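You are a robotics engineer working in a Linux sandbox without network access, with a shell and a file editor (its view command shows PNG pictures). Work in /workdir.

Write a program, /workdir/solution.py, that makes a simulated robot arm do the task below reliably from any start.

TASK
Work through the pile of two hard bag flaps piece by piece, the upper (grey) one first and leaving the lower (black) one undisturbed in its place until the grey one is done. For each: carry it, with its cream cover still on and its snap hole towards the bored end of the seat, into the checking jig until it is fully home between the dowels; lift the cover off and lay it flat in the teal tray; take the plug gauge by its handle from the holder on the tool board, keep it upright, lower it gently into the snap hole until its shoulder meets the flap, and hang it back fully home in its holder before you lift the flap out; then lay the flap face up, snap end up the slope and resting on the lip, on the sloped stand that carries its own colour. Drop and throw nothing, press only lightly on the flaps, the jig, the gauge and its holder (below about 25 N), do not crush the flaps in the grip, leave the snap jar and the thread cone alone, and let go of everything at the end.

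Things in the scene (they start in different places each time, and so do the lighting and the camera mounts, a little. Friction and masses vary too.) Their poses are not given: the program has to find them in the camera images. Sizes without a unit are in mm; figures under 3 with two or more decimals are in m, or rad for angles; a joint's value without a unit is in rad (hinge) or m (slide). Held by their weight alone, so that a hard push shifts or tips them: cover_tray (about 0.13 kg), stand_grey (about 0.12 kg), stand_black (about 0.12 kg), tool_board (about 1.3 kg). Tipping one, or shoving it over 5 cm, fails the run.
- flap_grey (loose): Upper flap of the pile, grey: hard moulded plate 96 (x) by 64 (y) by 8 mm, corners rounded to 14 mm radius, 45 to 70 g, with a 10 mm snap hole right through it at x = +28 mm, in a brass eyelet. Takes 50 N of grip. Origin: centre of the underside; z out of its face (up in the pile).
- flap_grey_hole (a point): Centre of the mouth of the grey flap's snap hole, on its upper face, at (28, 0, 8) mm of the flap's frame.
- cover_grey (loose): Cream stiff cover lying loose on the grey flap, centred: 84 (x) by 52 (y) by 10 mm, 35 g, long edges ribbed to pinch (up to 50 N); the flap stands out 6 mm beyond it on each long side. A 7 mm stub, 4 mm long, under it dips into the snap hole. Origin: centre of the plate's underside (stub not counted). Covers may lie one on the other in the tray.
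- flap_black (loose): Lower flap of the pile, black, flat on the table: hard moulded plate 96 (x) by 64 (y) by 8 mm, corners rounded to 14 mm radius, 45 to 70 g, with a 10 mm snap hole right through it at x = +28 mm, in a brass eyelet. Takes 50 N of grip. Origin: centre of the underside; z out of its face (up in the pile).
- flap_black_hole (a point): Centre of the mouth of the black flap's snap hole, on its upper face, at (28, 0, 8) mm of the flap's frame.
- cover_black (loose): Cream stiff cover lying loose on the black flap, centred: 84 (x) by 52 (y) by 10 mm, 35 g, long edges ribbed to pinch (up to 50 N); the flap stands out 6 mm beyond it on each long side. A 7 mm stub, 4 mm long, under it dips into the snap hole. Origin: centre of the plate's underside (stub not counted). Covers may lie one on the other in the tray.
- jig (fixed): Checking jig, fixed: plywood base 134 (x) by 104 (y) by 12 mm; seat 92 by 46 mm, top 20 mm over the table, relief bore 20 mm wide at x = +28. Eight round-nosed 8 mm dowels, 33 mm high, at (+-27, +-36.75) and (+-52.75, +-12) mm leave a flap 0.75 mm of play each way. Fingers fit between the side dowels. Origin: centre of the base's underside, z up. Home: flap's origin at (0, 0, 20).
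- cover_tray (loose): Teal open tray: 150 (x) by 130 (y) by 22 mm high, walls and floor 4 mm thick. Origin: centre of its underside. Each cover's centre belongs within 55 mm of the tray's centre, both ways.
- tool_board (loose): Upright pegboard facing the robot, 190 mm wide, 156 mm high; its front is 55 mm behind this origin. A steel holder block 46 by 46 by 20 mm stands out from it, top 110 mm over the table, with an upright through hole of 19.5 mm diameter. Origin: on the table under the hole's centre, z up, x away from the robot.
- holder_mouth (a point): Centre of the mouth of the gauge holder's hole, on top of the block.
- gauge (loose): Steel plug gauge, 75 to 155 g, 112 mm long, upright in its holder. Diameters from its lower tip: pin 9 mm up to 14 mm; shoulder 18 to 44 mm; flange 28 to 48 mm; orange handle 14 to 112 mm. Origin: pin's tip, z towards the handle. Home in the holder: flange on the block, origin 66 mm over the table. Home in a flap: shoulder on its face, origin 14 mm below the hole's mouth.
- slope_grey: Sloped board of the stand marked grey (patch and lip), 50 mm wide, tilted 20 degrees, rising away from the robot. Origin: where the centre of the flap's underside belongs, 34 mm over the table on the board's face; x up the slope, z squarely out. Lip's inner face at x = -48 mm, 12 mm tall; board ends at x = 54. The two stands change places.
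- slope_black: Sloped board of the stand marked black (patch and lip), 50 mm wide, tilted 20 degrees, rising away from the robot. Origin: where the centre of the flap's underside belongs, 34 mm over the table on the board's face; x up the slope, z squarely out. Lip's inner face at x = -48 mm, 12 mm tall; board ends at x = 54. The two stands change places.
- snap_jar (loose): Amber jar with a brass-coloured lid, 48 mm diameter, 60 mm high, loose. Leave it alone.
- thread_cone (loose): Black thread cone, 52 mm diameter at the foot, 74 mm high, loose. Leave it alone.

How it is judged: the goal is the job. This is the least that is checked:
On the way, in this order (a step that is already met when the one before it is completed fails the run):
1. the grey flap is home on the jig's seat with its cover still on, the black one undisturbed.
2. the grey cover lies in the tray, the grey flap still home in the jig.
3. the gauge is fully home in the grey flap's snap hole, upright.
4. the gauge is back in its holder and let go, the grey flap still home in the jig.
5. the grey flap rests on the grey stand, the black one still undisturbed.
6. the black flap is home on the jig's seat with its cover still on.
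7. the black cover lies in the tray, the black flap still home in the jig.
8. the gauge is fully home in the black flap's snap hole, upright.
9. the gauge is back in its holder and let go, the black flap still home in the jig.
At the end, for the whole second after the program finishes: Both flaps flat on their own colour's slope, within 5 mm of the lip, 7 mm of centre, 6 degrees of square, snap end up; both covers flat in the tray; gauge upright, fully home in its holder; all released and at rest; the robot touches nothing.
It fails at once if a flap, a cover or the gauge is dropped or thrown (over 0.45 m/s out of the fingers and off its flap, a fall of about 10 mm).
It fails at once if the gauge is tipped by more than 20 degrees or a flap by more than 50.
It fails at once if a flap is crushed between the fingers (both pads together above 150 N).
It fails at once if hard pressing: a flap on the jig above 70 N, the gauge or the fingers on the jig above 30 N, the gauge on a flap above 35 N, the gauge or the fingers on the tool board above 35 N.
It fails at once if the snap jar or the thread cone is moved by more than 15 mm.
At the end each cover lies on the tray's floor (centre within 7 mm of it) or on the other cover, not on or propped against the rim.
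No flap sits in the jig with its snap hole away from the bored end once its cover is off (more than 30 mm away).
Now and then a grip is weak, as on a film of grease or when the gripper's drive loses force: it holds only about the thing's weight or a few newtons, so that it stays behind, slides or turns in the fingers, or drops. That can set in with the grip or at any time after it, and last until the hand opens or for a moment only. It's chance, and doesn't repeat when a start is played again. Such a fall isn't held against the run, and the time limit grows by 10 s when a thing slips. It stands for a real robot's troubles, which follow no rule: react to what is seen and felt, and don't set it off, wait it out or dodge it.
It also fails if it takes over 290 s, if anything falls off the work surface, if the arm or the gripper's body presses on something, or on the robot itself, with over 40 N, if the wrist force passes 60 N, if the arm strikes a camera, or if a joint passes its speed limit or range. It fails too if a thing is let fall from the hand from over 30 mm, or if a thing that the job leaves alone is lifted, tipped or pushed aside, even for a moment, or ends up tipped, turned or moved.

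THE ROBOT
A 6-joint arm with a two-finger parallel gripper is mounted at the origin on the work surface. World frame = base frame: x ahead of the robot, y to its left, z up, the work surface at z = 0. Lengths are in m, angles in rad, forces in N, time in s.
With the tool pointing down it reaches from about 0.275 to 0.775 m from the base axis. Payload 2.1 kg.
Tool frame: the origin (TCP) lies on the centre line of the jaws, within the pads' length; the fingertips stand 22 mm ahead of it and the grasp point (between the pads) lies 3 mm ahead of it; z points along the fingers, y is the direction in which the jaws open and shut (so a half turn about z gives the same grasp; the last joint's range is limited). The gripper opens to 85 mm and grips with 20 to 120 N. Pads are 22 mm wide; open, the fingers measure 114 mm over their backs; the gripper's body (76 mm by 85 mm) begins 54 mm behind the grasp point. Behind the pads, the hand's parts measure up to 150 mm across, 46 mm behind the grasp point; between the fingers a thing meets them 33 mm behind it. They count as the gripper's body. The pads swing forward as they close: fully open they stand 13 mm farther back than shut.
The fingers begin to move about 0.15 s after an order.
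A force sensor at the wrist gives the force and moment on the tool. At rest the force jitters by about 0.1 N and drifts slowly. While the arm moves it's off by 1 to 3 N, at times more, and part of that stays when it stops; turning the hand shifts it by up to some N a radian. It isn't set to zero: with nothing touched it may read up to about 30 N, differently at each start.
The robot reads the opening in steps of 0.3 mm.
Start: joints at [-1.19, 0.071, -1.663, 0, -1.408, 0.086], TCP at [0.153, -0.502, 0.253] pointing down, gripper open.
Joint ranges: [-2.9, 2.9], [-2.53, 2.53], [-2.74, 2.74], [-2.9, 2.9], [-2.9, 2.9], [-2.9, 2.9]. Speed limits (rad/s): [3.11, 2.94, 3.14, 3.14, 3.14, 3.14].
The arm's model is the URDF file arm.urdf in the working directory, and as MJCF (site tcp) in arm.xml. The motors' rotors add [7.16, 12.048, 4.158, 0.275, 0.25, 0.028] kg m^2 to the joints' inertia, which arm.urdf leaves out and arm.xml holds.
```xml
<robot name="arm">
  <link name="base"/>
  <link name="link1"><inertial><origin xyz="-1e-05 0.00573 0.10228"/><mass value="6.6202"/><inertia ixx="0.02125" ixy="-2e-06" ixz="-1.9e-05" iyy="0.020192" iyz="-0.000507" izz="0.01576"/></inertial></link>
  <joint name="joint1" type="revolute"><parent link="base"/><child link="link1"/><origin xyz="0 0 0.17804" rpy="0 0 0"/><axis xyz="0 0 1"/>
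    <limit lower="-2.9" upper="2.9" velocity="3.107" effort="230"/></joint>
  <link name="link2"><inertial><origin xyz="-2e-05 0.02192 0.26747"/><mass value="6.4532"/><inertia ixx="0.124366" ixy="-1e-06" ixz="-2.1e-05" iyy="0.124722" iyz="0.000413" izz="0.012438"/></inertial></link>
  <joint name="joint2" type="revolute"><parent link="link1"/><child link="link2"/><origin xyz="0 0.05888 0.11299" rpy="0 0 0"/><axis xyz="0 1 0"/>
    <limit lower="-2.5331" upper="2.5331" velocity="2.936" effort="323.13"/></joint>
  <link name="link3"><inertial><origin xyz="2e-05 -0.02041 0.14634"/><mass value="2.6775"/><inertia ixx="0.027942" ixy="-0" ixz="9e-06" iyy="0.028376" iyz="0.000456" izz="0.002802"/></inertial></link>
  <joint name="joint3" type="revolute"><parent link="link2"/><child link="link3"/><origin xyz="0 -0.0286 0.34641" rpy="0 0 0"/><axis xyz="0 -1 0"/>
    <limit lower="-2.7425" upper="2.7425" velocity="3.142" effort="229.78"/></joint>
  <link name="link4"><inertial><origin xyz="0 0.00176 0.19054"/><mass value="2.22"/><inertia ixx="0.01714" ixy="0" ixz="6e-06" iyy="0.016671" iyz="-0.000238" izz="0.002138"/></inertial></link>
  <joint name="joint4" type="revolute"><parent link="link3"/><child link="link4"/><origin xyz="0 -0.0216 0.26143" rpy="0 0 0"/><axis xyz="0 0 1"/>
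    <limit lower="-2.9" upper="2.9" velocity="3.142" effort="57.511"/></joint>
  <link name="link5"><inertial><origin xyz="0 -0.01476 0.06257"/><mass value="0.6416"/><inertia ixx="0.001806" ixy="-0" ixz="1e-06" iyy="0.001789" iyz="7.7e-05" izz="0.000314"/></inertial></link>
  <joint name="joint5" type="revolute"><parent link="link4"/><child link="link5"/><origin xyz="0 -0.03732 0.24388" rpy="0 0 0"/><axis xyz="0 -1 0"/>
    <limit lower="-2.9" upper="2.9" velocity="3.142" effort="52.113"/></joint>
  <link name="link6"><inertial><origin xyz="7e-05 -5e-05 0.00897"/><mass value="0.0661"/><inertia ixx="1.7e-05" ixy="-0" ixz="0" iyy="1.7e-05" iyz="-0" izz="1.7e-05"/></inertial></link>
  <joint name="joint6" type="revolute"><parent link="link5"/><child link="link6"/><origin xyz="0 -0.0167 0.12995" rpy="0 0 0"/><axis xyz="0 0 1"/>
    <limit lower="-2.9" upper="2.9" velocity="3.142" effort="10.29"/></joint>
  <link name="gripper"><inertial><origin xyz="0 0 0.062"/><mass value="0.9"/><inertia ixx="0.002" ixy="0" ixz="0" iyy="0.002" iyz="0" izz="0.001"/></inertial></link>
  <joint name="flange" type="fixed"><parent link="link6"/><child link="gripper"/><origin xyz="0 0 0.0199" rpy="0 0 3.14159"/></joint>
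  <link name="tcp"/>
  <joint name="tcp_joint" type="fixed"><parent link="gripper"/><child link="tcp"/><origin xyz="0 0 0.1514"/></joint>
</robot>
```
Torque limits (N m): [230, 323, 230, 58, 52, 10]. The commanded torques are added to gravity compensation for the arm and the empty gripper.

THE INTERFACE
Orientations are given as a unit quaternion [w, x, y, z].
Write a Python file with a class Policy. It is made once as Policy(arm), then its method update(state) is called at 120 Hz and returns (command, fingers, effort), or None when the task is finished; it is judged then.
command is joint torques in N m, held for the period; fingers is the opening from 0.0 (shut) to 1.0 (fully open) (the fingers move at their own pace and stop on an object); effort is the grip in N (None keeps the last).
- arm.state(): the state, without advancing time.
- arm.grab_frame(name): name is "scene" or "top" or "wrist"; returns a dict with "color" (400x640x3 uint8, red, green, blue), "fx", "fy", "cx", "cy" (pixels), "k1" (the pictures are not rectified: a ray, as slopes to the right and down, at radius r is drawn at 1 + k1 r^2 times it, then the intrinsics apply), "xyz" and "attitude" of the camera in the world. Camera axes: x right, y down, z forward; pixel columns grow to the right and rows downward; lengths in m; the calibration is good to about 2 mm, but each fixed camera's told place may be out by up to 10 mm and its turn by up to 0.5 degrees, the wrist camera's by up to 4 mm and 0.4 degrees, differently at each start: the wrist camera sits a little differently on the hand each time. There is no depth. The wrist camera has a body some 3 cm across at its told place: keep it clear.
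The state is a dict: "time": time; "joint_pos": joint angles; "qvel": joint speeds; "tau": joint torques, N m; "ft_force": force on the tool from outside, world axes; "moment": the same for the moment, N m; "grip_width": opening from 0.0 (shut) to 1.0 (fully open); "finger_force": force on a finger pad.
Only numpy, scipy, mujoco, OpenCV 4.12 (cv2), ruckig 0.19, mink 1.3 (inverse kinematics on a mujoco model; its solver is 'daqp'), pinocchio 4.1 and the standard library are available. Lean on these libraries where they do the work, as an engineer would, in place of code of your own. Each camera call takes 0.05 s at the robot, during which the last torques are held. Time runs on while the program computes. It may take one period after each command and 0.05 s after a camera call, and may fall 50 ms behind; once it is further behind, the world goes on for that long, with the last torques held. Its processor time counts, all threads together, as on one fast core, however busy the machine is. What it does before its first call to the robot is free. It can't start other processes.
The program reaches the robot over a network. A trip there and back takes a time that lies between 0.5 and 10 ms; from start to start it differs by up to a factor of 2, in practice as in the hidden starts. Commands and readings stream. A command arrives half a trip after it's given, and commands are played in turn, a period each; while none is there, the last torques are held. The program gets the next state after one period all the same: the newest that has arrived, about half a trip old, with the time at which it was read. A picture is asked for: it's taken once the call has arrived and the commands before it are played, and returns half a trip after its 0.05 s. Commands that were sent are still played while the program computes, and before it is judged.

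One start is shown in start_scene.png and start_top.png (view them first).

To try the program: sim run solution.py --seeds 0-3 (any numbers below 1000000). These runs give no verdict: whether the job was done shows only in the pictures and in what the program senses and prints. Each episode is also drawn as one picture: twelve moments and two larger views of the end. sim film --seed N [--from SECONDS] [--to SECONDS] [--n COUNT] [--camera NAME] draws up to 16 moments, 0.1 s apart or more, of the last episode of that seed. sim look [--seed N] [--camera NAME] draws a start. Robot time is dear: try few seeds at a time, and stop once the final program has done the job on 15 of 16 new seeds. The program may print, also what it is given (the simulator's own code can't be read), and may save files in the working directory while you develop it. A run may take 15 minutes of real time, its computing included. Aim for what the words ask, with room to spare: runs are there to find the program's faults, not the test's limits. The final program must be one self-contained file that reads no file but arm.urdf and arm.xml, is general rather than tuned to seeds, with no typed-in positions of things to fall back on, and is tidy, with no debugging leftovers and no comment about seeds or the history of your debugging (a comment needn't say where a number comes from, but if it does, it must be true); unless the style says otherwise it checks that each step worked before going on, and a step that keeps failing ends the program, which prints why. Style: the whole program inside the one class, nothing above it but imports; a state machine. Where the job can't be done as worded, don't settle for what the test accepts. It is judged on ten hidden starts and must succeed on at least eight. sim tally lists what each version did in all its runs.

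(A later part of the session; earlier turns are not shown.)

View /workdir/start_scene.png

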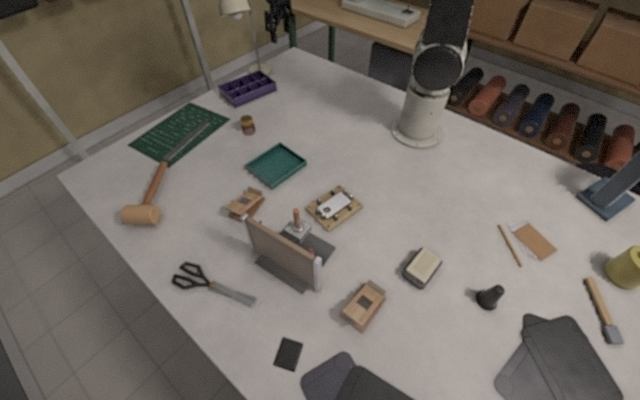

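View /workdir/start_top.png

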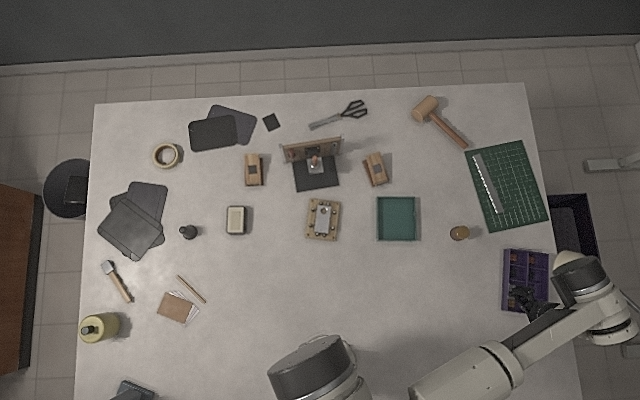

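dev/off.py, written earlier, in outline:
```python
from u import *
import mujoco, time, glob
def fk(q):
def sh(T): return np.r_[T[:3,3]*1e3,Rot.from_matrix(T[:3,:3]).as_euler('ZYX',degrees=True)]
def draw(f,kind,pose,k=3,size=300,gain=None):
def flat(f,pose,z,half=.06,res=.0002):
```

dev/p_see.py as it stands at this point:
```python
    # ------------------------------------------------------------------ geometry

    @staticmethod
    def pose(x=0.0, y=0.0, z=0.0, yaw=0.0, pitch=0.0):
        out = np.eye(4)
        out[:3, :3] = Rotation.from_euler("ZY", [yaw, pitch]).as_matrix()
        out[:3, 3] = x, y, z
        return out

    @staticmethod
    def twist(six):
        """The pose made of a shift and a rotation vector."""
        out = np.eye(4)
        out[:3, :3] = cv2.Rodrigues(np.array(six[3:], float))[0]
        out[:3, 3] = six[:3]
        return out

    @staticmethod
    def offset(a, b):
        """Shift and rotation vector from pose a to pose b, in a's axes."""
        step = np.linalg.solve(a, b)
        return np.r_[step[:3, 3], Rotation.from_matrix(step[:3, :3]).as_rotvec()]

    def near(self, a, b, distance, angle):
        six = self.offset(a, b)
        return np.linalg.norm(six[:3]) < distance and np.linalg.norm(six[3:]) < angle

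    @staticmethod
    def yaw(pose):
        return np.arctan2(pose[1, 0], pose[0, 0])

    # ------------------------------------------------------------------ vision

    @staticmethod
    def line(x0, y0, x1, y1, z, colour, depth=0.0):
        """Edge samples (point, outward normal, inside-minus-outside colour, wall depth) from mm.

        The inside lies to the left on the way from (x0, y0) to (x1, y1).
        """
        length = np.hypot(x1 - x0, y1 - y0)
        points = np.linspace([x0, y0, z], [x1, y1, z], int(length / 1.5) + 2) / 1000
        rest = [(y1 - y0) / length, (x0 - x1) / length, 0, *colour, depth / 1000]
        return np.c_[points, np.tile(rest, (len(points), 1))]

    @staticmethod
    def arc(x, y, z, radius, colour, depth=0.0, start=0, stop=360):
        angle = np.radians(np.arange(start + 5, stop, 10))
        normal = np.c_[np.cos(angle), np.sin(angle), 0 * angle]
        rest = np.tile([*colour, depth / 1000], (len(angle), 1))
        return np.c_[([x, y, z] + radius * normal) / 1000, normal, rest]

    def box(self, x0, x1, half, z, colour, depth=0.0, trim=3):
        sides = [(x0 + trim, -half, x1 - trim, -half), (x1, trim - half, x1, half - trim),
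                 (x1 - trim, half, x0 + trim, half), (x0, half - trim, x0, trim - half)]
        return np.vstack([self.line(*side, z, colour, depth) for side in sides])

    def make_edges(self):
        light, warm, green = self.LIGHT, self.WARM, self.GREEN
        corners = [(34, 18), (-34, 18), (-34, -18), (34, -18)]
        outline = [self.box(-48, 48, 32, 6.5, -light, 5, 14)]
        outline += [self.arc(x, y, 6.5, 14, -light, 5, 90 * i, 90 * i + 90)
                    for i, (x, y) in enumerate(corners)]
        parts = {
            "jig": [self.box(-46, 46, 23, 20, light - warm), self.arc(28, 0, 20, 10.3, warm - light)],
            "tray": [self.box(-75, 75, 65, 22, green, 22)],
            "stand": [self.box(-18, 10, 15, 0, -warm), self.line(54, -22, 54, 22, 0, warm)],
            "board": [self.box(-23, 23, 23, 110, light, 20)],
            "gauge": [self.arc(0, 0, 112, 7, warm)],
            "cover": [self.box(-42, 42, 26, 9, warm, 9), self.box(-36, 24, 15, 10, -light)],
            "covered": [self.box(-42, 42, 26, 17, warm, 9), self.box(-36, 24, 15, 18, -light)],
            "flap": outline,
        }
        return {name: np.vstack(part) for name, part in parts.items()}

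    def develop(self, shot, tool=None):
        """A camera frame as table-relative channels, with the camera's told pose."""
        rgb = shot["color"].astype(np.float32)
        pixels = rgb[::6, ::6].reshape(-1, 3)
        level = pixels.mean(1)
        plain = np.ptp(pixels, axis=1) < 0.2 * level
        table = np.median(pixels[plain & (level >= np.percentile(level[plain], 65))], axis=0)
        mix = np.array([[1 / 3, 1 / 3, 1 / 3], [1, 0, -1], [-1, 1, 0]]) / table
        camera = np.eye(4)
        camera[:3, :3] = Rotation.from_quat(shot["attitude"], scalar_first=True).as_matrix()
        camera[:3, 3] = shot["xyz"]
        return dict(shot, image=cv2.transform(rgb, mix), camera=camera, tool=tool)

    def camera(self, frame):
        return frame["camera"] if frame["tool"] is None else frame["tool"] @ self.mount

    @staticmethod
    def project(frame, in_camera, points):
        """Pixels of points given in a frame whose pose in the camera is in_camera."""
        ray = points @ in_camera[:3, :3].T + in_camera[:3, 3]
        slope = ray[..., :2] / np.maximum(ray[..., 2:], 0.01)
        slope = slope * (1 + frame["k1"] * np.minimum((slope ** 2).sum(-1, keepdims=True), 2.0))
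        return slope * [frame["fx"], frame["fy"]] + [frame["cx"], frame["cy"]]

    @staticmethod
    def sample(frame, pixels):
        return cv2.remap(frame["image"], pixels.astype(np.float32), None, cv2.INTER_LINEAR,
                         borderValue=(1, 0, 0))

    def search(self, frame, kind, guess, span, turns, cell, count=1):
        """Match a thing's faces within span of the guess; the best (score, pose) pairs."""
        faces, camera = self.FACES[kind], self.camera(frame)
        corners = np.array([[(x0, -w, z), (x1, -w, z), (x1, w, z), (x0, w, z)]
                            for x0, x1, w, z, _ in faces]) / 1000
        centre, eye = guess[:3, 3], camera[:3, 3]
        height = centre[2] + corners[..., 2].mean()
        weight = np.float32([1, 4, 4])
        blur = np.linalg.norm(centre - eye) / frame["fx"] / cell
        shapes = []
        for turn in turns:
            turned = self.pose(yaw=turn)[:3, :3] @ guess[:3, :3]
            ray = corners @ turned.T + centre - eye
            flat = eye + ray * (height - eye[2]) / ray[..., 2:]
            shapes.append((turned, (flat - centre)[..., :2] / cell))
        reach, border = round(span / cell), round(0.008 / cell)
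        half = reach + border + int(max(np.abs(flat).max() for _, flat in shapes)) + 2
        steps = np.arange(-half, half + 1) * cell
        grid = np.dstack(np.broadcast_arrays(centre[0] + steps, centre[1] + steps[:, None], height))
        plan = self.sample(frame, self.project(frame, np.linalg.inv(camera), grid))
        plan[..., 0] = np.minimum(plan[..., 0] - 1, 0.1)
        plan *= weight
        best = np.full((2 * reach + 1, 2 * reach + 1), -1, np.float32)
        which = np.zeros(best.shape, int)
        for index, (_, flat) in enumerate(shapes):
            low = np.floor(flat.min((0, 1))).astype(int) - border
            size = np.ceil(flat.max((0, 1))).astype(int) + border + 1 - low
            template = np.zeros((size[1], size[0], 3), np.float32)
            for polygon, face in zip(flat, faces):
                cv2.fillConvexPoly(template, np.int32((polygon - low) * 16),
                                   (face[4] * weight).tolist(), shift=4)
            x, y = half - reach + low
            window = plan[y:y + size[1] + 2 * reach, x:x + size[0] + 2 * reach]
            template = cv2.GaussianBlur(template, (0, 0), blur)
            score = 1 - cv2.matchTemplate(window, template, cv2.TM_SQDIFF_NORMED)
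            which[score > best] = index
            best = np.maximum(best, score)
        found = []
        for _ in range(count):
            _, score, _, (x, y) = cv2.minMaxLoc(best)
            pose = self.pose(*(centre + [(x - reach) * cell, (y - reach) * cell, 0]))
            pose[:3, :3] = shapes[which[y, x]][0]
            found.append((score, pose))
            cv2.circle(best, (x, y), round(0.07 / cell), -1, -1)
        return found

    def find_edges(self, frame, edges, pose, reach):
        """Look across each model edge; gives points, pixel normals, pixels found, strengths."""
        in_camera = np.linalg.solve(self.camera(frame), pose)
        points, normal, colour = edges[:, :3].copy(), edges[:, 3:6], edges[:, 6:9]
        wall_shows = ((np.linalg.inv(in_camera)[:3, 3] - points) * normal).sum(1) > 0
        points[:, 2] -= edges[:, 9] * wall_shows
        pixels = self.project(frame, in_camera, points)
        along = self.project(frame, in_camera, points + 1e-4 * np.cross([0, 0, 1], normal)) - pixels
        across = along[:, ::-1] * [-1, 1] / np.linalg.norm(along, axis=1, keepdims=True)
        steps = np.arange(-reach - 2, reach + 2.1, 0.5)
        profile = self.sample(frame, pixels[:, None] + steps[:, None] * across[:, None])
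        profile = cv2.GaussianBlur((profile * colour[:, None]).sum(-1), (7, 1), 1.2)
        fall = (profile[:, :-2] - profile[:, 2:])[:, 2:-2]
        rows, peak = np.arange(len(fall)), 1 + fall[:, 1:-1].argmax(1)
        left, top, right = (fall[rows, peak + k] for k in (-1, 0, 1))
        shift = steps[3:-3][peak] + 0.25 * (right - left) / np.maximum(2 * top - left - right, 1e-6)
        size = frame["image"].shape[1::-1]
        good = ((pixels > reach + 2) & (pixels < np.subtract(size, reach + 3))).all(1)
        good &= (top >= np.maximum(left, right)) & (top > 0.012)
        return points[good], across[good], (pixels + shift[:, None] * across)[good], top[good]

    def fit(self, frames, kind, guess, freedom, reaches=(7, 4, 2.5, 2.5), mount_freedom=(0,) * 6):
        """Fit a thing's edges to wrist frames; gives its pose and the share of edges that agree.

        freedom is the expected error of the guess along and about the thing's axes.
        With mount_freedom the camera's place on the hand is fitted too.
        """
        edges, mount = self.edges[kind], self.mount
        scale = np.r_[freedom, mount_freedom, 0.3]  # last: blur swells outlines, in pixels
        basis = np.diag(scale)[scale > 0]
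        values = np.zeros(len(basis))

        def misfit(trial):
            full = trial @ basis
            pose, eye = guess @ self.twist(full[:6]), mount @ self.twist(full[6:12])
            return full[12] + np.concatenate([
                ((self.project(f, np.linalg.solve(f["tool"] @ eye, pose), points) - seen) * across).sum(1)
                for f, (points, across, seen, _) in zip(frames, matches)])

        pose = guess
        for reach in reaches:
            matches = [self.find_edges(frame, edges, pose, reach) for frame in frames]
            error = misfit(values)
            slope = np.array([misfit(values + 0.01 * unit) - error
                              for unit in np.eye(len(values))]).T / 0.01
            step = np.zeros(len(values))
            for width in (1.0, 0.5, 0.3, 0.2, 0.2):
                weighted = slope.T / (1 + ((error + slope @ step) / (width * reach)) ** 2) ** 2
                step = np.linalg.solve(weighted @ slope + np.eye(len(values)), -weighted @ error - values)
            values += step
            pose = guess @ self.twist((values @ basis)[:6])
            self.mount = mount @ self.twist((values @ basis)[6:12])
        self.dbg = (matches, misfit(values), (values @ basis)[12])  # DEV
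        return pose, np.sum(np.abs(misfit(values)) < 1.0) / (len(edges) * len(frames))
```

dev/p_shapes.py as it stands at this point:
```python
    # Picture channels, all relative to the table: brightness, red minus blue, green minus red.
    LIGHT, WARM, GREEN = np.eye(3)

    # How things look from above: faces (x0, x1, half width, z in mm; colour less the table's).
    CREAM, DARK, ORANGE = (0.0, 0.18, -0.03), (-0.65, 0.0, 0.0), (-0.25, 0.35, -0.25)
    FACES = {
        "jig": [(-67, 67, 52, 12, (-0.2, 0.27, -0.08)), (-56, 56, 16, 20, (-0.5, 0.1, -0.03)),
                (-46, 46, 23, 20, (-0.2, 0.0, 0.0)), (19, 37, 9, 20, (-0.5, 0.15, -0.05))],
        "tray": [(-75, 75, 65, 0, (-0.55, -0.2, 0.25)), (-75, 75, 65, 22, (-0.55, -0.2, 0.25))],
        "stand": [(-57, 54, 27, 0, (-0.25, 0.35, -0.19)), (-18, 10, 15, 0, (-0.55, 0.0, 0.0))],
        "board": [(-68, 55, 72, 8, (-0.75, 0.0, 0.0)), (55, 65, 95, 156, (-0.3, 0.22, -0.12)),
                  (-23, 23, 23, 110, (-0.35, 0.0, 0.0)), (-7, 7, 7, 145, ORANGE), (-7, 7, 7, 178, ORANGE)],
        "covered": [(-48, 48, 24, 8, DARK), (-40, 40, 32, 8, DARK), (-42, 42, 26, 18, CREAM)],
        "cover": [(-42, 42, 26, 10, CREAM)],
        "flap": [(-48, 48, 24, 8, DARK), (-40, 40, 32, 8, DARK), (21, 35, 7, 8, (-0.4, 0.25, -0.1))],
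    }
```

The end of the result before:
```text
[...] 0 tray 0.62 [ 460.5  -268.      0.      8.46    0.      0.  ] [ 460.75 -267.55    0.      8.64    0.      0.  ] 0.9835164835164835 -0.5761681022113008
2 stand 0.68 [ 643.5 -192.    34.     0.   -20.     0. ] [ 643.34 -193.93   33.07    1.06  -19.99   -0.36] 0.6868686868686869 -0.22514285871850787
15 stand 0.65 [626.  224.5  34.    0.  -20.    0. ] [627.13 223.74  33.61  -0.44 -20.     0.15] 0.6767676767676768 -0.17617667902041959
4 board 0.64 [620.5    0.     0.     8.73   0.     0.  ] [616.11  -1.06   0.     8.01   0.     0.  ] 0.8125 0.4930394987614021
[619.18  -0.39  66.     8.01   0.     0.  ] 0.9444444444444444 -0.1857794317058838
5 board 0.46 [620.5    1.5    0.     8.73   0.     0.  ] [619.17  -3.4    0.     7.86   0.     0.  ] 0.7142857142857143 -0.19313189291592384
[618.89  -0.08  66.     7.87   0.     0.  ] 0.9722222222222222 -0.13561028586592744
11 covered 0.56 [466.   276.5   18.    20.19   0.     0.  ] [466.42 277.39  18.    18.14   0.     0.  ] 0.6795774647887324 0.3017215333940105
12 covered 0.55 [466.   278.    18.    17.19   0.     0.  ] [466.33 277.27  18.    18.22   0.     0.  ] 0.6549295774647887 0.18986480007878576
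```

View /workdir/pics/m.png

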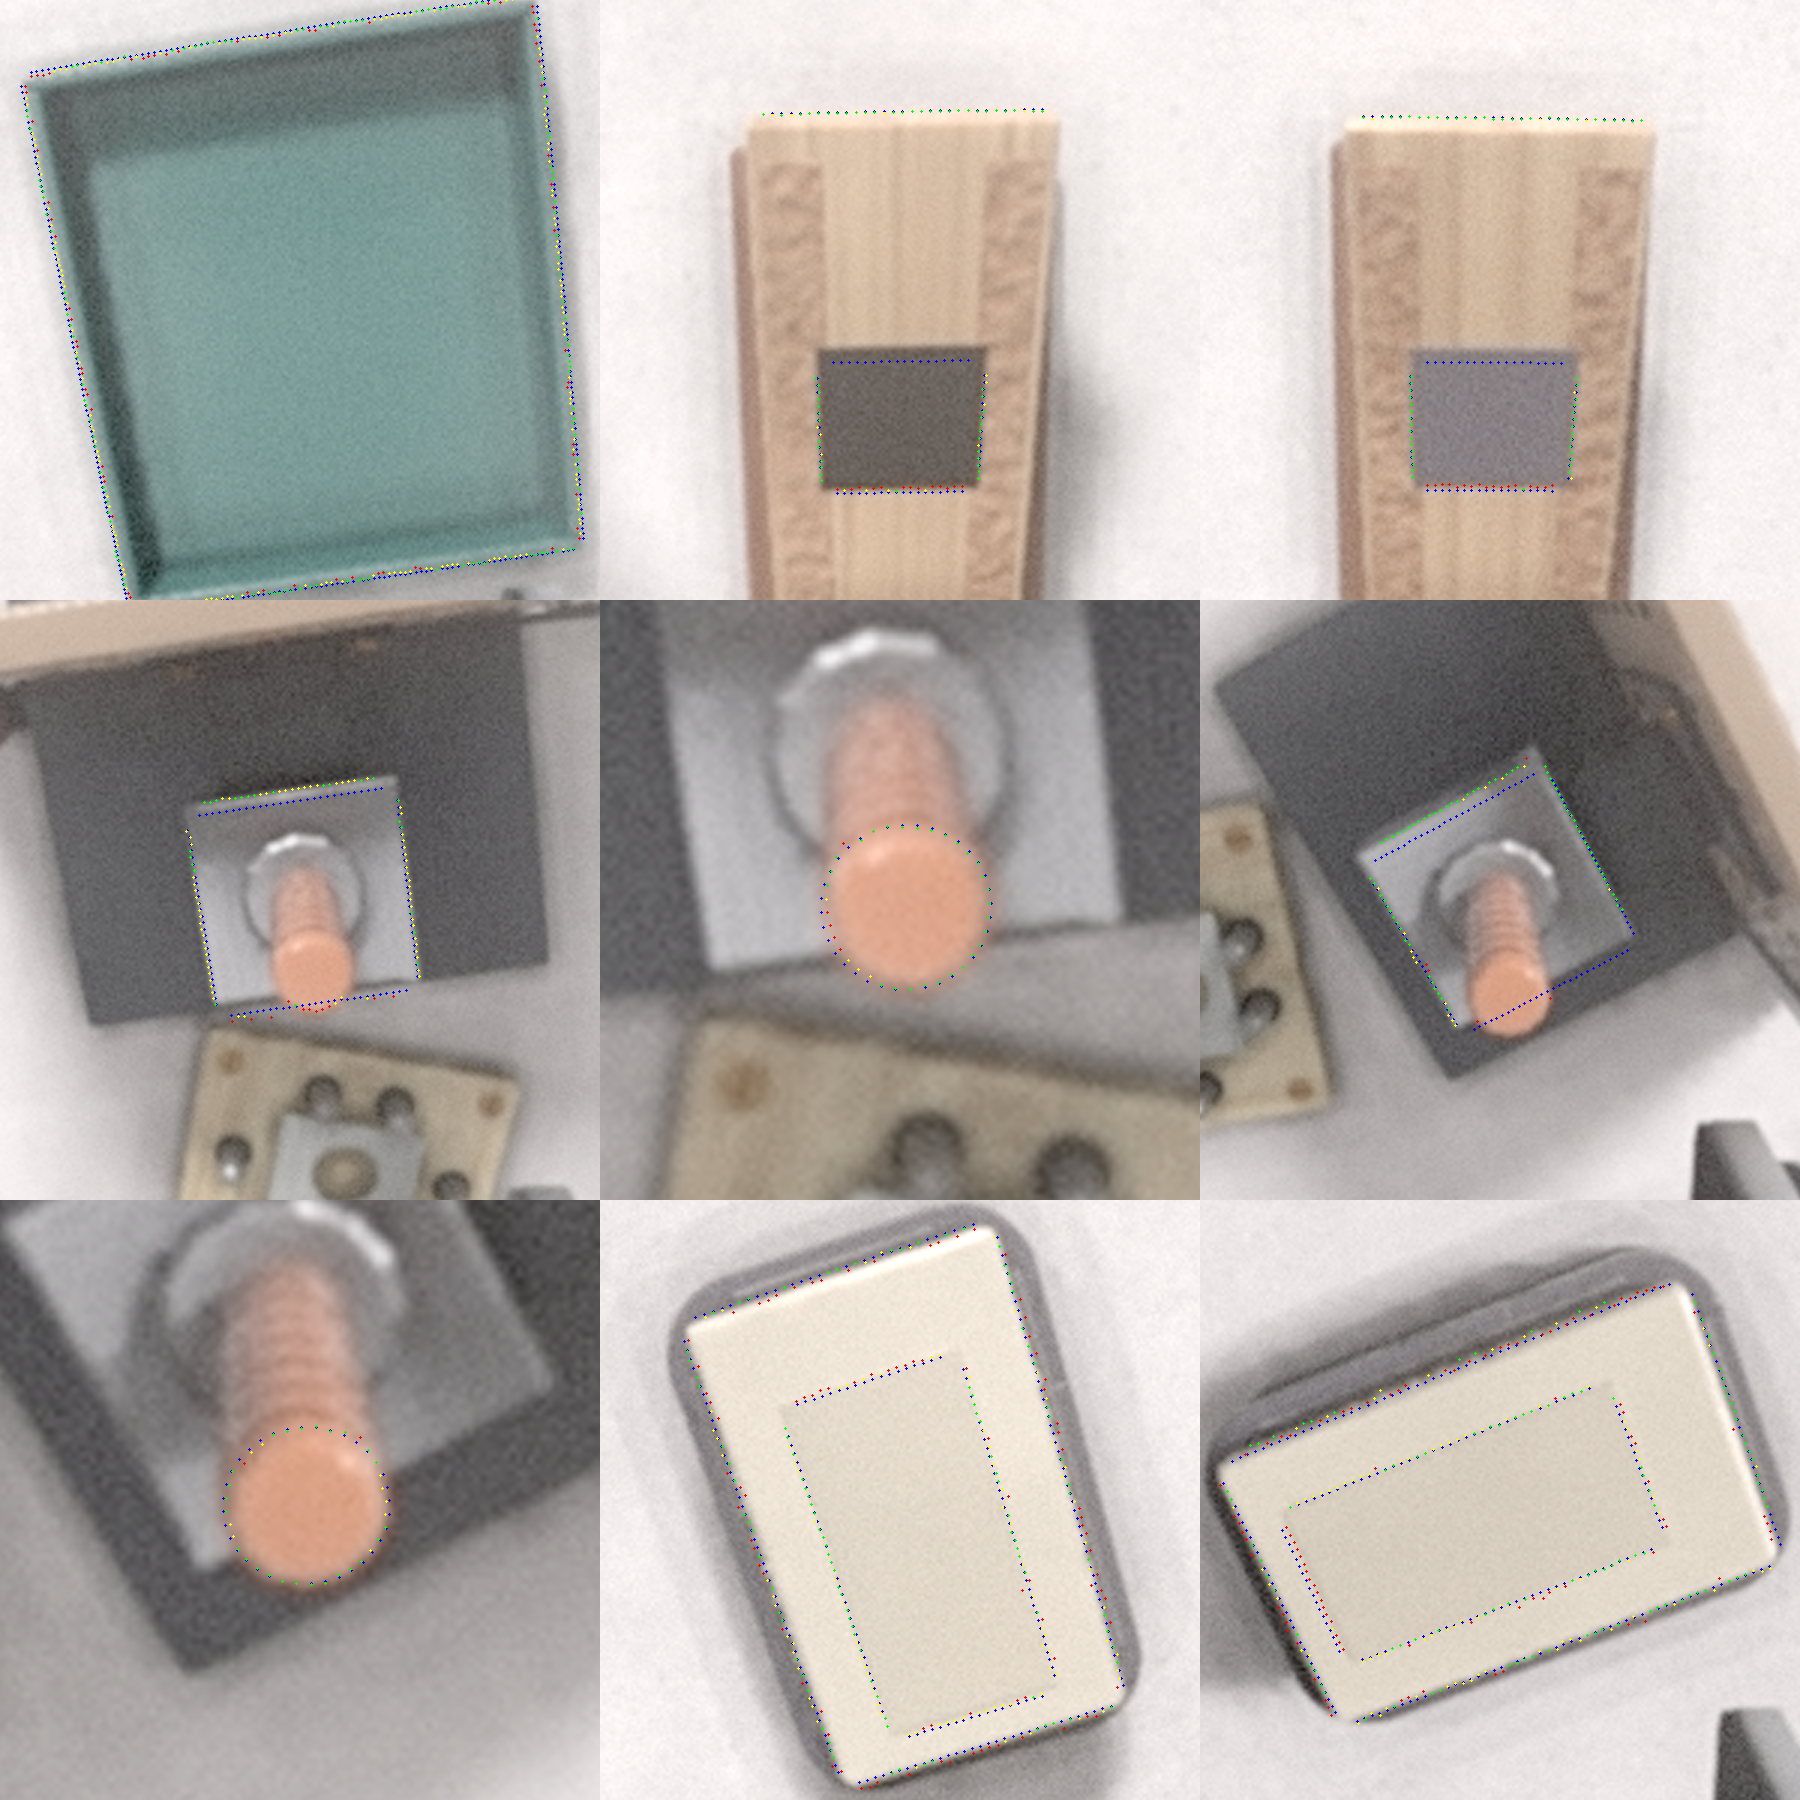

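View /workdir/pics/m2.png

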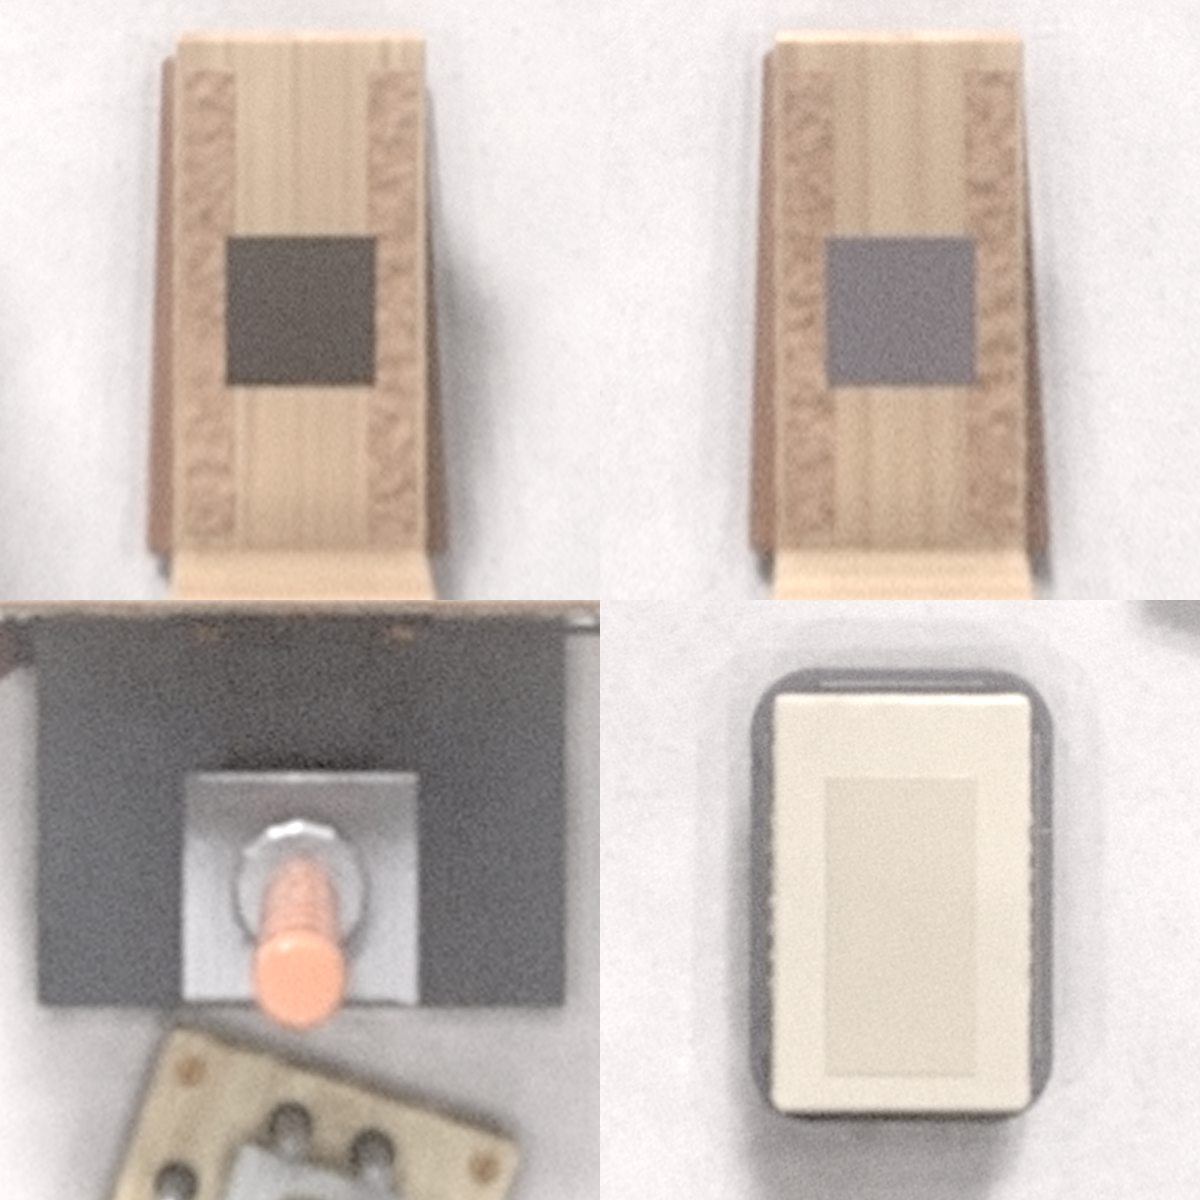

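```bash
cd /workdir/dev; python3 - <<'E'
s=open('p_see.py').read()
s=s.replace("        weight = np.float32([1, 4, 4])\n","").replace("        plan *= weight\n","")
s=s.replace("        plan[..., 0] = np.minimum(plan[..., 0] - 1, 0.1)\n","")
s=s.replace("""np.int32((polygon - low) * 16),
                                   (face[4] * weight).tolist(), shift=4)""","np.int32((polygon - low) * 16), face[4], shift=4)")
s=s.replace("""            score = 1 - cv2.matchTemplate(window, template, cv2.TM_SQDIFF_NORMED)
""","""            score = sum(cv2.matchTemplate(window[..., c].copy(), template[..., c].copy(), cv2.TM_CCOEFF_NORMED)
                        for c in (slice(0, 1), slice(1, 3))) / 2
""")
s=s.replace("-36, 24, 15","-35, 25, 15").replace("self.box(-23, 23, 23, 110, light, 20)","self.box(-23, 23, 23, 110, light)")
s=s.replace("[self.box(-18, 10, 15, 0, -warm), self.line(54, -22, 54, 22, 0, warm)]","""[self.box(-15, 15, 15, 0, -warm - light), self.line(30, -25, 52, -25, 0, warm),
                      self.line(52, 25, 30, 25, 0, warm)]""")
s=s.replace("26, 9, warm, 9)","26, 9.5, warm + light / 4)").replace("26, 17, warm, 9)","26, 17.5, warm + light)")
s=s.replace("112, 7, warm)","112, 7, warm + light / 2)")
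open('p_see.py','w').write(s)
s=open('p_shapes.py').read()
s=s.replace("(-18, 10, 15, 0, (-0.55, 0.0, 0.0))","(-14, 14, 14, 0, (-0.7, -0.2, 0.1))")
s=s.replace("(55, 65, 95, 156, (-0.3, 0.22, -0.12))","(30, 65, 95, 156, (-0.4, 0.2, -0.1))")
open('p_shapes.py','w').write(s)
E
python3 t1.py
```

```text
   jig [0.8  0.53 0.5 ] 0.80 [460.  -3.  15.] 0.54 [ 833. -447.   57.]
   jig [0.59 0.51 0.48] 0.62 [467.   3. -12.] 0.54 [218. 477. -36.]
   jig [0.78 0.55 0.55] 0.77 [470.  27.  15.] 0.55 [ 817. -445.   60.]
   jig [0.79 0.54 0.49] 0.80 [442. -25.   9.] 0.56 [ 820. -442.   63.]
   jig [0.53 0.51 0.5 ] 0.60 [478.  22.  -6.] 0.54 [ 820. -444.   60.]
   jig [0.78 0.55 0.53] 0.76 [482.  -5.  18.] 0.56 [ 843. -447.   60.]
   jig [0.63 0.53 0.49] 0.62 [489.  30. -12.] 0.54 [ 837. -442.   60.]
   jig [0.72 0.51 0.51] 0.71 [448.  12.  15.] 0.52 [ 835. -449.   57.]
   jig [0.72 0.51 0.5 ] 0.71 [470.   5. -12.] 0.51 [ 652. -200.   66.]
   jig [0.74 0.52 0.5 ] 0.73 [450.  12. -12.] 0.53 [ 830. -457.   57.]
   jig [0.75 0.53 0.5 ] 0.76 [458.  -2.   9.] 0.56 [221. 455. -36.]
   jig [0.72 0.52 0.52] 0.70 [477.  18. -12.] 0.53 [ 825. -447.   57.]
   tray [0.88 0.49 0.48] 0.90 [ 480. -246.  -12.] 0.50 [812. 295.  69.]
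   tray [0.89 0.45 0.42] 0.90 [ 450. -253.    9.] 0.43 [604.  13. -81.]
   tray [0.89 0.5  0.47] 0.91 [ 477. -270.    9.] 0.50 [807. 295.  63.]
   tray [0.91 0.46 0.44] 0.92 [ 454. -233.   18.] 0.46 [802. 295.  72.]
   tray [0.84 0.46 0.45] 0.85 [ 460. -242.    6.] 0.45 [812. 290.  72.]
   tray [0.88 0.47 0.42] 0.91 [ 485. -258.   -6.] 0.45 [651.  13. -27.]
   tray [0.87 0.51 0.46] 0.88 [ 484. -260.   -9.] 0.50 [828. 299.  72.]
   tray [0.92 0.47 0.44] 0.93 [ 472. -263.  -18.] 0.48 [823. 295.  69.]
   tray [0.92 0.46 0.43] 0.92 [ 475. -248.  -18.] 0.46 [817. 292.  66.]
   tray [0.92 0.46 0.43] 0.93 [ 470. -252.   15.] 0.47 [630. -20.  75.]
   tray [0.86 0.41 0.41] 0.88 [ 473. -250.   -3.] 0.45 [ -8.  25. -63.]
   tray [0.91 0.5  0.49] 0.92 [ 475. -273.  -12.] 0.51 [817. 297.  63.]
   board [0.76 0.54 0.42] 0.74 [615.   5.  -6.] 0.57 [ 505. -246.    0.]
   board [0.74 0.49 0.47] 0.71 [611.  12.   9.] 0.50 [ 457. -280.  -90.]
   board [0.8  0.51 0.42] 0.73 [632.   7.   3.] 0.49 [818. 281.   0.]
   board [0.8  0.5  0.45] 0.72 [608.   2.  -3.] 0.52 [817. 286.   0.]
   board [0.73 0.48 0.46] 0.64 [618.  16.   6.] 0.63 [825. 286.   0.]
   board [0.8  0.5  0.48] 0.72 [638.  20.  -3.] 0.50 [ 524. -261.    0.]
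   board [0.72 0.49 0.46] 0.70 [646.  27.   6.] 0.51 [ 482. -296.  -90.]
   board [0.81 0.5  0.44] 0.75 [623.   7.   6.] 0.47 [ 512. -261.    0.]
   board [0.81 0.47 0.45] 0.77 [643. -17.   9.] 0.49 [ 518. -251.    0.]
   board [0.79 0.51 0.44] 0.77 [618. -12.  -6.] 0.51 [ 503. -246.    0.]
   board [0.81 0.55 0.53] 0.75 [639.  19.   6.] 0.53 [ 510. -251.    0.]
   board [0.81 0.49 0.47] 0.74 [637. -12.   3.] 0.52 [ 475. -306.  -90.]
   covered [0.76 0.61 0.55] 0.85 [468. 270.  -9.] 0.66 [203. 468.  66.]
   covered [0.82 0.63 0.56] 0.88 [457. 288.  18.] 0.64 [197. 487.  66.]
   covered [0.72 0.6  0.55] 0.82 [480. 248. -15.] 0.66 [203. 474.  66.]
   covered [0.71 0.61 0.6 ] 0.80 [435. 248. -18.] 0.65 [193. 472.  66.]
   covered [0.73 0.63 0.54] 0.83 [480. 265.  -9.] 0.65 [207. 472.  66.]
   covered [0.75 0.63 0.61] 0.84 [463. 240. -15.] 0.66 [215. 477.  66.]
   covered [0.74 0.6  0.6 ] 0.78 [493. 240.  12.] 0.65 [217. 479.  66.]
   covered [0.72 0.61 0.52] 0.81 [480. 235. -15.] 0.66 [215. 477.  66.]
   covered [0.72 0.6  0.54] 0.83 [445. 226.   0.] 0.65 [207. 469.  66.]
   covered [0.74 0.6  0.54] 0.83 [458. 273.  12.] 0.65 [208. 470.  66.]
   covered [0.72 0.6  0.52] 0.83 [448. 262. -21.] 0.66 [202. 467.  66.]
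   covered [0.73 0.61 0.6 ] 0.82 [488. 232. -15.] 0.66 [208. 475.  66.]
   stand [0.66 0.62 0.5  0.49] 0.66 [638. 200. -21.] 0.59 [200. 463.  60.] 0.49 [416. -15. -75.]
   stand [0.72 0.71 0.63 0.55] 0.73 [ 632. -177.   12.] 0.73 [618. 233.   6.] 0.62 [195. 483.  51.]
   stand [0.72 0.69 0.61 0.52] 0.70 [625. 190.  12.] 0.69 [ 642. -198.   -3.] 0.59 [200. 468.  60.]
   stand [0.7  0.67 0.62 0.54] 0.72 [ 612. -188.  -18.] 0.67 [638. 187.   9.] 0.62 [190. 467.  51.]
   stand [0.7  0.66 0.63 0.55] 0.70 [648. 180. -18.] 0.66 [ 633. -205.   -9.] 0.62 [205. 468.  51.]
   stand [0.67 0.67 0.62 0.54] 0.67 [635. 188. -18.] 0.66 [ 653. -185.   21.] 0.61 [213. 473.  54.]
   stand [0.68 0.66 0.61 0.5 ] 0.68 [ 647. -190.  -24.] 0.66 [663. 190.  12.] 0.60 [215. 475.  51.]
   stand [0.66 0.6  0.59 0.5 ] 0.65 [652. 207. -18.] 0.59 [ 630. -193.   18.] 0.58 [213. 473.  60.]
   stand [0.63 0.62 0.62 0.48] 0.61 [623. 205.   9.] 0.61 [ 647. -193.  -12.] 0.60 [205. 465.  60.]
   stand [0.66 0.62 0.53 0.5 ] 0.67 [643. 193. -18.] 0.60 [206. 464.  60.] 0.52 [ 625. -213.   21.]
   stand [0.69 0.61 0.6  0.52] 0.69 [ 647. -193.   -9.] 0.60 [635. 188.   9.] 0.59 [198. 463.  60.]
   stand [0.64 0.62 0.6  0.49] 0.62 [ 648. -200.  -21.] 0.62 [205. 470.  51.] 0.60 [632. 210.   9.]
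0 tray 0.88 [ 460.5  -269.5     0.      8.46    0.      0.  ] [ 460.75 -267.55    0.      8.65    0.      0.  ] 0.9862637362637363 -0.5821168856679284
2 stand 0.79 [ 642.  -193.5   34.     0.   -20.     0. ] [ 641.54 -193.94   33.7     1.17  -19.99   -0.4 ] 0.8653846153846154 -0.03631543112325262
15 stand 0.8 [626.  224.5  34.    0.  -20.    0. ] [625.09 223.7   33.46   0.27 -20.    -0.09] 0.8269230769230769 -0.10434049846439471
4 board 0.58 [625.     1.5    0.     8.73   0.     0.  ] [625.42   0.22   0.     7.96   0.     0.  ] 0.5267857142857143 0.34065854886136143
[625.68  -0.05  66.     7.96   0.     0.  ] 0.16666666666666666 0.0019401597915342447
5 board 0.56 [622.     1.5    0.     8.73   0.     0.  ] [618.79  -0.61   0.     7.39   0.     0.  ] 0.8660714285714286 0.022738522367770894
[618.78   0.03  66.     7.39   0.     0.  ] 0.6666666666666666 -0.006412048980781571
11 covered 0.76 [466.   276.5   18.    20.19   0.     0.  ] [465.96 277.08  18.    18.03   0.     0.  ] 0.9225352112676056 -0.30400755710215926
12 covered 0.76 [466.   278.    18.    17.19   0.     0.  ] [465.74 277.43  18.    18.     0.     0.  ] 0.8274647887323944 -0.18538398971892217
```

```bash
cd /workdir/dev; python3 - <<'E'
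s=open('p_see.py').read()
a=s.index("        best = np.full((2 * reach"); b=s.index("            which[score > best]")
s=s[:a]+'''        plan[..., 1:] /= np.maximum(plan[..., :1], 0.35)
        plan[..., 0] = np.minimum(plan[..., 0] - 0.85, 0)
        colours = np.float32([(0, 0, 0)] + [face[4] for face in faces])
        best = np.full((2 * reach + 1, 2 * reach + 1), -1, np.float32)
        which = np.zeros(best.shape, int)
        for index, (_, flat) in enumerate(shapes):
            low = np.floor(flat.min((0, 1))).astype(int) - border
            size = np.ceil(flat.max((0, 1))).astype(int) + border + 1 - low
            labels = np.zeros((size[1], size[0]), np.uint8)
            for label, polygon in enumerate(flat, 1):
                cv2.fillConvexPoly(labels, np.int32((polygon - low) * 16), label, shift=4)
            # Small faces tell things from the clutter, so their pixels count for more.
            weight = np.float32(np.bincount(labels.ravel())[labels][..., None] ** -self.PW * [self.LW, 1, 1])
            template = cv2.GaussianBlur(colours[labels], (0, 0), blur)
            x, y = half - reach + low
            window = plan[y:y + size[1] + 2 * reach, x:x + size[0] + 2 * reach]
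            difference = cv2.matchTemplate(window, template, cv2.TM_SQDIFF, mask=weight)
            score = 1 - difference / np.sum((template * weight) ** 2)
'''+s[b:]
open('p_see.py','w').write(s)
E
cat > p_shapes.py <<'E'
    # Picture channels, all relative to the table: brightness, red minus blue, green minus red.
    LIGHT, WARM, GREEN = np.eye(3)
    PW,LW=0.4,0.6
    # How things look from above: faces (x0, x1, half width, z in mm; shade and hue less the table's).
    CREAM, DARK, ORANGE = (0.0, 0.19, -0.04), (-0.5, 0.0, 0.0), (-0.15, 0.55, -0.4)
    TEAL = (-0.4, -0.4, 0.55)
    FACES = {
        "jig": [(-67, 67, 52, 12, (-0.1, 0.38, -0.12)), (-46, 46, 23, 20, (-0.1, 0.0, 0.0))],
        "tray": [(-75, 75, 65, 22, TEAL)],
        "stand": [(-57, 54, 27, 0, (-0.15, 0.5, -0.26)), (-14, 14, 14, 0, (-0.4, 0.0, 0.0))],
        "board": [(-68, 55, 72, 8, (-0.6, 0.0, 0.0)), (55, 65, 95, 156, (-0.15, 0.35, -0.2)),
                  (-23, 23, 23, 110, (-0.2, 0.0, 0.0)), (-6, 6, 6, 178, ORANGE)],
        "covered": [(-48, 48, 32, 8, DARK), (-42, 42, 26, 18, CREAM)],
        "cover": [(-42, 42, 26, 10, CREAM)],
        "flap": [(-47, 47, 31, 8, DARK)],
    }

E
cat > t3.py <<'E'
from off import *
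cv2.setNumThreads(1)
F=[P.develop(pickle.load(open(n,'rb'))['top']) for n in sorted(glob.glob('top_*'))]
for P.PW,P.LW in ((.4,.6),(.5,.6)):
  for kind,z,pit,c in (('jig',0,0,1),('tray',0,0,1),('board',0,0,1),('covered',.018,0,1),('stand',.034,-.349,2)):
    o=[];t=time.time()
    for f in F:
        r0=P.search(f,kind,P.pose(.5,0,z,0,pit),.5,np.radians(np.arange(-75,90,15)),.005,c+3)
        r=[P.search(f,kind,p,.015,np.radians(np.arange(-15,16,3)),.002)[0] for s,p in r0]; r.sort(key=lambda a:-a[0])
        o.append([r[c-1][0],r[c][0],*sh(r[c-1][1])[[0,1,3]],*sh(r[c][1])[[0,1]]])
    print(kind,(time.time()-t)/12);print(np.array(o).T)
E
python3 t3.py
```

```text
jig 0.6368210713068644
[[   0.76    0.53    0.68    0.71    0.61    0.71    0.63    0.68    0.67    0.55    0.67    0.61]
 [   0.31    0.2     0.27    0.29    0.22    0.29    0.28    0.28    0.29    0.23    0.3     0.3 ]
 [ 460.    467.    470.    441.    480.    482.    490.    448.    470.    450.    458.    477.  ]
 [  -2.      3.     28.    -22.     23.     -3.     32.     13.      6.     13.     -2.     18.  ]
 [  15.     -9.     12.      6.     -3.     15.     -6.     12.     -6.     -6.      6.    -12.  ]
 [ 445.    457.    458.    438.    992.   1008.    495.    436.    477.    458.    455.    636.  ]
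 [  73.    -72.    102.     53.    176.    334.    108.     90.     83.     90.     75.    245.  ]]
tray 0.6545569101969401
[[   0.84    0.83    0.84    0.84    0.82    0.85    0.85    0.86    0.86    0.85    0.65    0.77]
 [   0.48    0.51    0.51    0.48    0.51    0.51    0.52    0.48    0.5     0.49    0.42    0.46]
 [ 478.    450.    475.    453.    460.    483.    483.    472.    473.    470.    473.    475.  ]
 [-245.   -252.   -267.   -232.   -238.   -257.   -258.   -262.   -247.   -250.   -248.   -270.  ]
 [  -9.      9.      6.     18.      3.     -6.     -9.    -18.    -18.     15.     -3.     -9.  ]
 [ 426.    396.    421.    401.    406.    431.    431.    469.    421.    416.    421.    421.  ]
 [-240.   -257.   -270.   -240.   -239.   -256.   -257.   -314.   -244.   -255.   -249.   -269.  ]]
board 0.7718272805213928
[[   0.65    0.6     0.59    0.61    0.56    0.6     0.57    0.66    0.61    0.66    0.69    0.68]
 [   0.34    0.31    0.31    0.34    0.34    0.32    0.36    0.34    0.35    0.38    0.26    0.35]
 [ 610.    606.    626.    603.    613.    634.    641.    618.    638.    614.    632.    631.  ]
 [   5.     13.      7.      2.     18.     20.     27.      8.    -17.    -13.     18.    -12.  ]
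 [  -6.      9.     -3.     -3.      3.     -3.      6.      3.      9.     -9.      3.      3.  ]
 [ 395.    736.    540.    375.    412.   1006.    750.    741.    744.    739.    734.    739.  ]
 [ -38.   -314.    176.    -49.     -5.   -376.   -324.   -329.   -333.   -329.   -394.   -326.  ]]
covered 0.46839316685994464
[[   0.47    0.61    0.41    0.38    0.45    0.49    0.3     0.38    0.36    0.38    0.65    0.57]
 [   0.4     0.23    0.41    0.37    0.4     0.48    0.26    0.35    0.28    0.28    0.33    0.21]
 [ 468.    454.    970.    968.    978.    993.    491.    480.    445.    458.    448.    488.  ]
 [ 266.    288.    317.      5.     27.    197.    235.    235.    224.    271.    260.    230.  ]
 [   0.     18.      0.      0.      0.      0.     18.    -24.      3.     12.    -24.     -9.  ]
 [1000.      0.    968.    968.    978.    995.    462.    983.    982.    477.    477.     54.  ]
 [ 405.   -370.     93.   -138.    133.    277.     74.   -322.    302.     52.     38.   -421.  ]]
stand 0.3916540741920471
[[   0.68    0.68    0.68    0.68    0.66    0.64    0.66    0.69    0.65    0.66    0.71    0.67]
 [   0.55    0.45    0.54    0.53    0.52    0.52    0.53    0.46    0.55    0.49    0.55    0.53]
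 [ 638.    632.    642.    613.    647.    635.    648.    650.    647.    643.    647.    650.  ]
 [ 198.   -175.   -197.   -187.    178.    187.   -188.    205.   -192.    192.   -190.   -198.  ]
 [ -15.      0.      6.    -18.    -15.    -12.    -21.    -15.     -9.    -12.      0.    -18.  ]
 [ 203.    198.    205.    477.    208.    215.    830.    484.    207.    208.    200.    208.  ]
 [ 468.    483.    475.    -22.    470.    477.   -435.     18.    465.    470.    463.    473.  ]]
jig 0.4379470149676005
[[   0.75    0.52    0.68    0.71    0.59    0.71    0.63    0.67    0.66    0.55    0.67    0.6 ]
 [   0.31    0.2     0.27    0.28    0.23    0.29    0.28    0.28    0.29    0.23    0.3     0.28]
 [ 460.    468.    470.    441.    480.    482.    490.    447.    470.    450.    458.    477.  ]
 [  -2.      3.     28.    -22.     23.     -3.     32.     13.      8.     13.     -2.     20.  ]
 [  15.     -9.     12.      6.     -3.     15.     -6.     12.     -6.     -9.      6.    -12.  ]
 [ 445.    457.    458.    438.    992.   1006.    495.    436.    477.    460.    455.    636.  ]
 [  73.    -73.    102.     53.    176.    269.    108.     90.     83.     90.     75.    245.  ]]
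tray 0.5804223815600077
[[   0.84    0.83    0.84    0.84    0.81    0.84    0.85    0.86    0.86    0.85    0.64    0.77]
 [   0.46    0.49    0.49    0.47    0.49    0.49    0.5     0.48    0.48    0.47    0.41    0.44]
 [ 478.    450.    475.    453.    460.    483.    483.    472.    473.    470.    473.    475.  ]
 [-245.   -252.   -267.   -232.   -238.   -257.   -258.   -262.   -247.   -250.   -248.   -270.  ]
 [  -9.      9.      6.     18.      3.     -6.     -9.    -18.    -18.     15.     -3.     -9.  ]
 [ 426.    396.    421.    401.    406.    431.    431.    519.    471.    416.    421.    472.  ]
 [-240.   -257.   -270.   -244.   -239.   -256.   -257.   -274.   -299.   -255.   -249.   -324.  ]]
board 0.8400019009908041
[[   0.74    0.69    0.68    0.69    0.66    0.7     0.67    0.74    0.7     0.73    0.75    0.74]
 [   0.51    0.47    0.46    0.48    0.47    0.48    0.53    0.51    0.52    0.53    0.46    0.52]
 [ 608.    606.    626.    602.    612.    634.    639.    616.    638.    614.    632.    629.  ]
 [   5.     13.      7.      2.     18.     21.     27.      8.    -15.    -13.     18.    -12.  ]
 [  -6.      9.      0.     -3.      3.     -3.      9.      3.      6.     -6.      3.      0.  ]
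 [ 734.    736.    542.    731.    734.    754.    752.    743.    744.    744.    729.    741.  ]
 [-329.   -314.    173.   -324.   -329.   -329.   -324.   -329.   -333.   -331.   -394.   -326.  ]]
covered 0.39827285210291546
[[   0.48    0.61    0.44    0.4     0.48    0.51    0.32    0.4     0.36    0.39    0.66    0.59]
 [   0.43    0.22    0.44    0.4     0.44    0.51    0.26    0.38    0.32    0.29    0.34    0.2 ]
 [ 468.    455.    970.    968.    978.    993.    491.    480.    445.    458.    448.    488.  ]
 [ 266.    288.    317.      5.     27.    218.    235.    235.    222.    270.    260.    228.  ]
 [   0.     18.      0.      0.      0.      0.     18.    -24.      3.     12.    -24.    -15.  ]
 [1000.      0.    968.    968.    977.    993.    462.    983.    982.    477.    478.     44.  ]
 [ 405.   -370.     93.   -198.   -123.     73.     74.   -322.    302.     52.    -28.   -391.  ]]
stand 0.5122438867886862
[[   0.66    0.64    0.66    0.67    0.63    0.6     0.64    0.67    0.64    0.64    0.71    0.65]
 [   0.53    0.47    0.52    0.53    0.52    0.52    0.54    0.51    0.52    0.52    0.54    0.54]
 [ 638.    635.    643.    615.    648.    635.    650.    650.    647.    643.    647.    650.  ]
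 [ 200.   -175.   -196.   -187.    178.    187.   -188.    205.   -192.    193.   -190.   -198.  ]
 [ -21.     -3.     -3.    -21.    -12.    -12.    -21.    -15.     -9.    -12.     -3.    -18.  ]
 [ 496.    781.    810.    477.    815.    837.    802.    828.    827.    824.    825.    817.  ]
 [   5.   -390.   -438.    -24.   -440.   -443.   -405.   -443.   -450.   -448.   -445.   -441.  ]]
```

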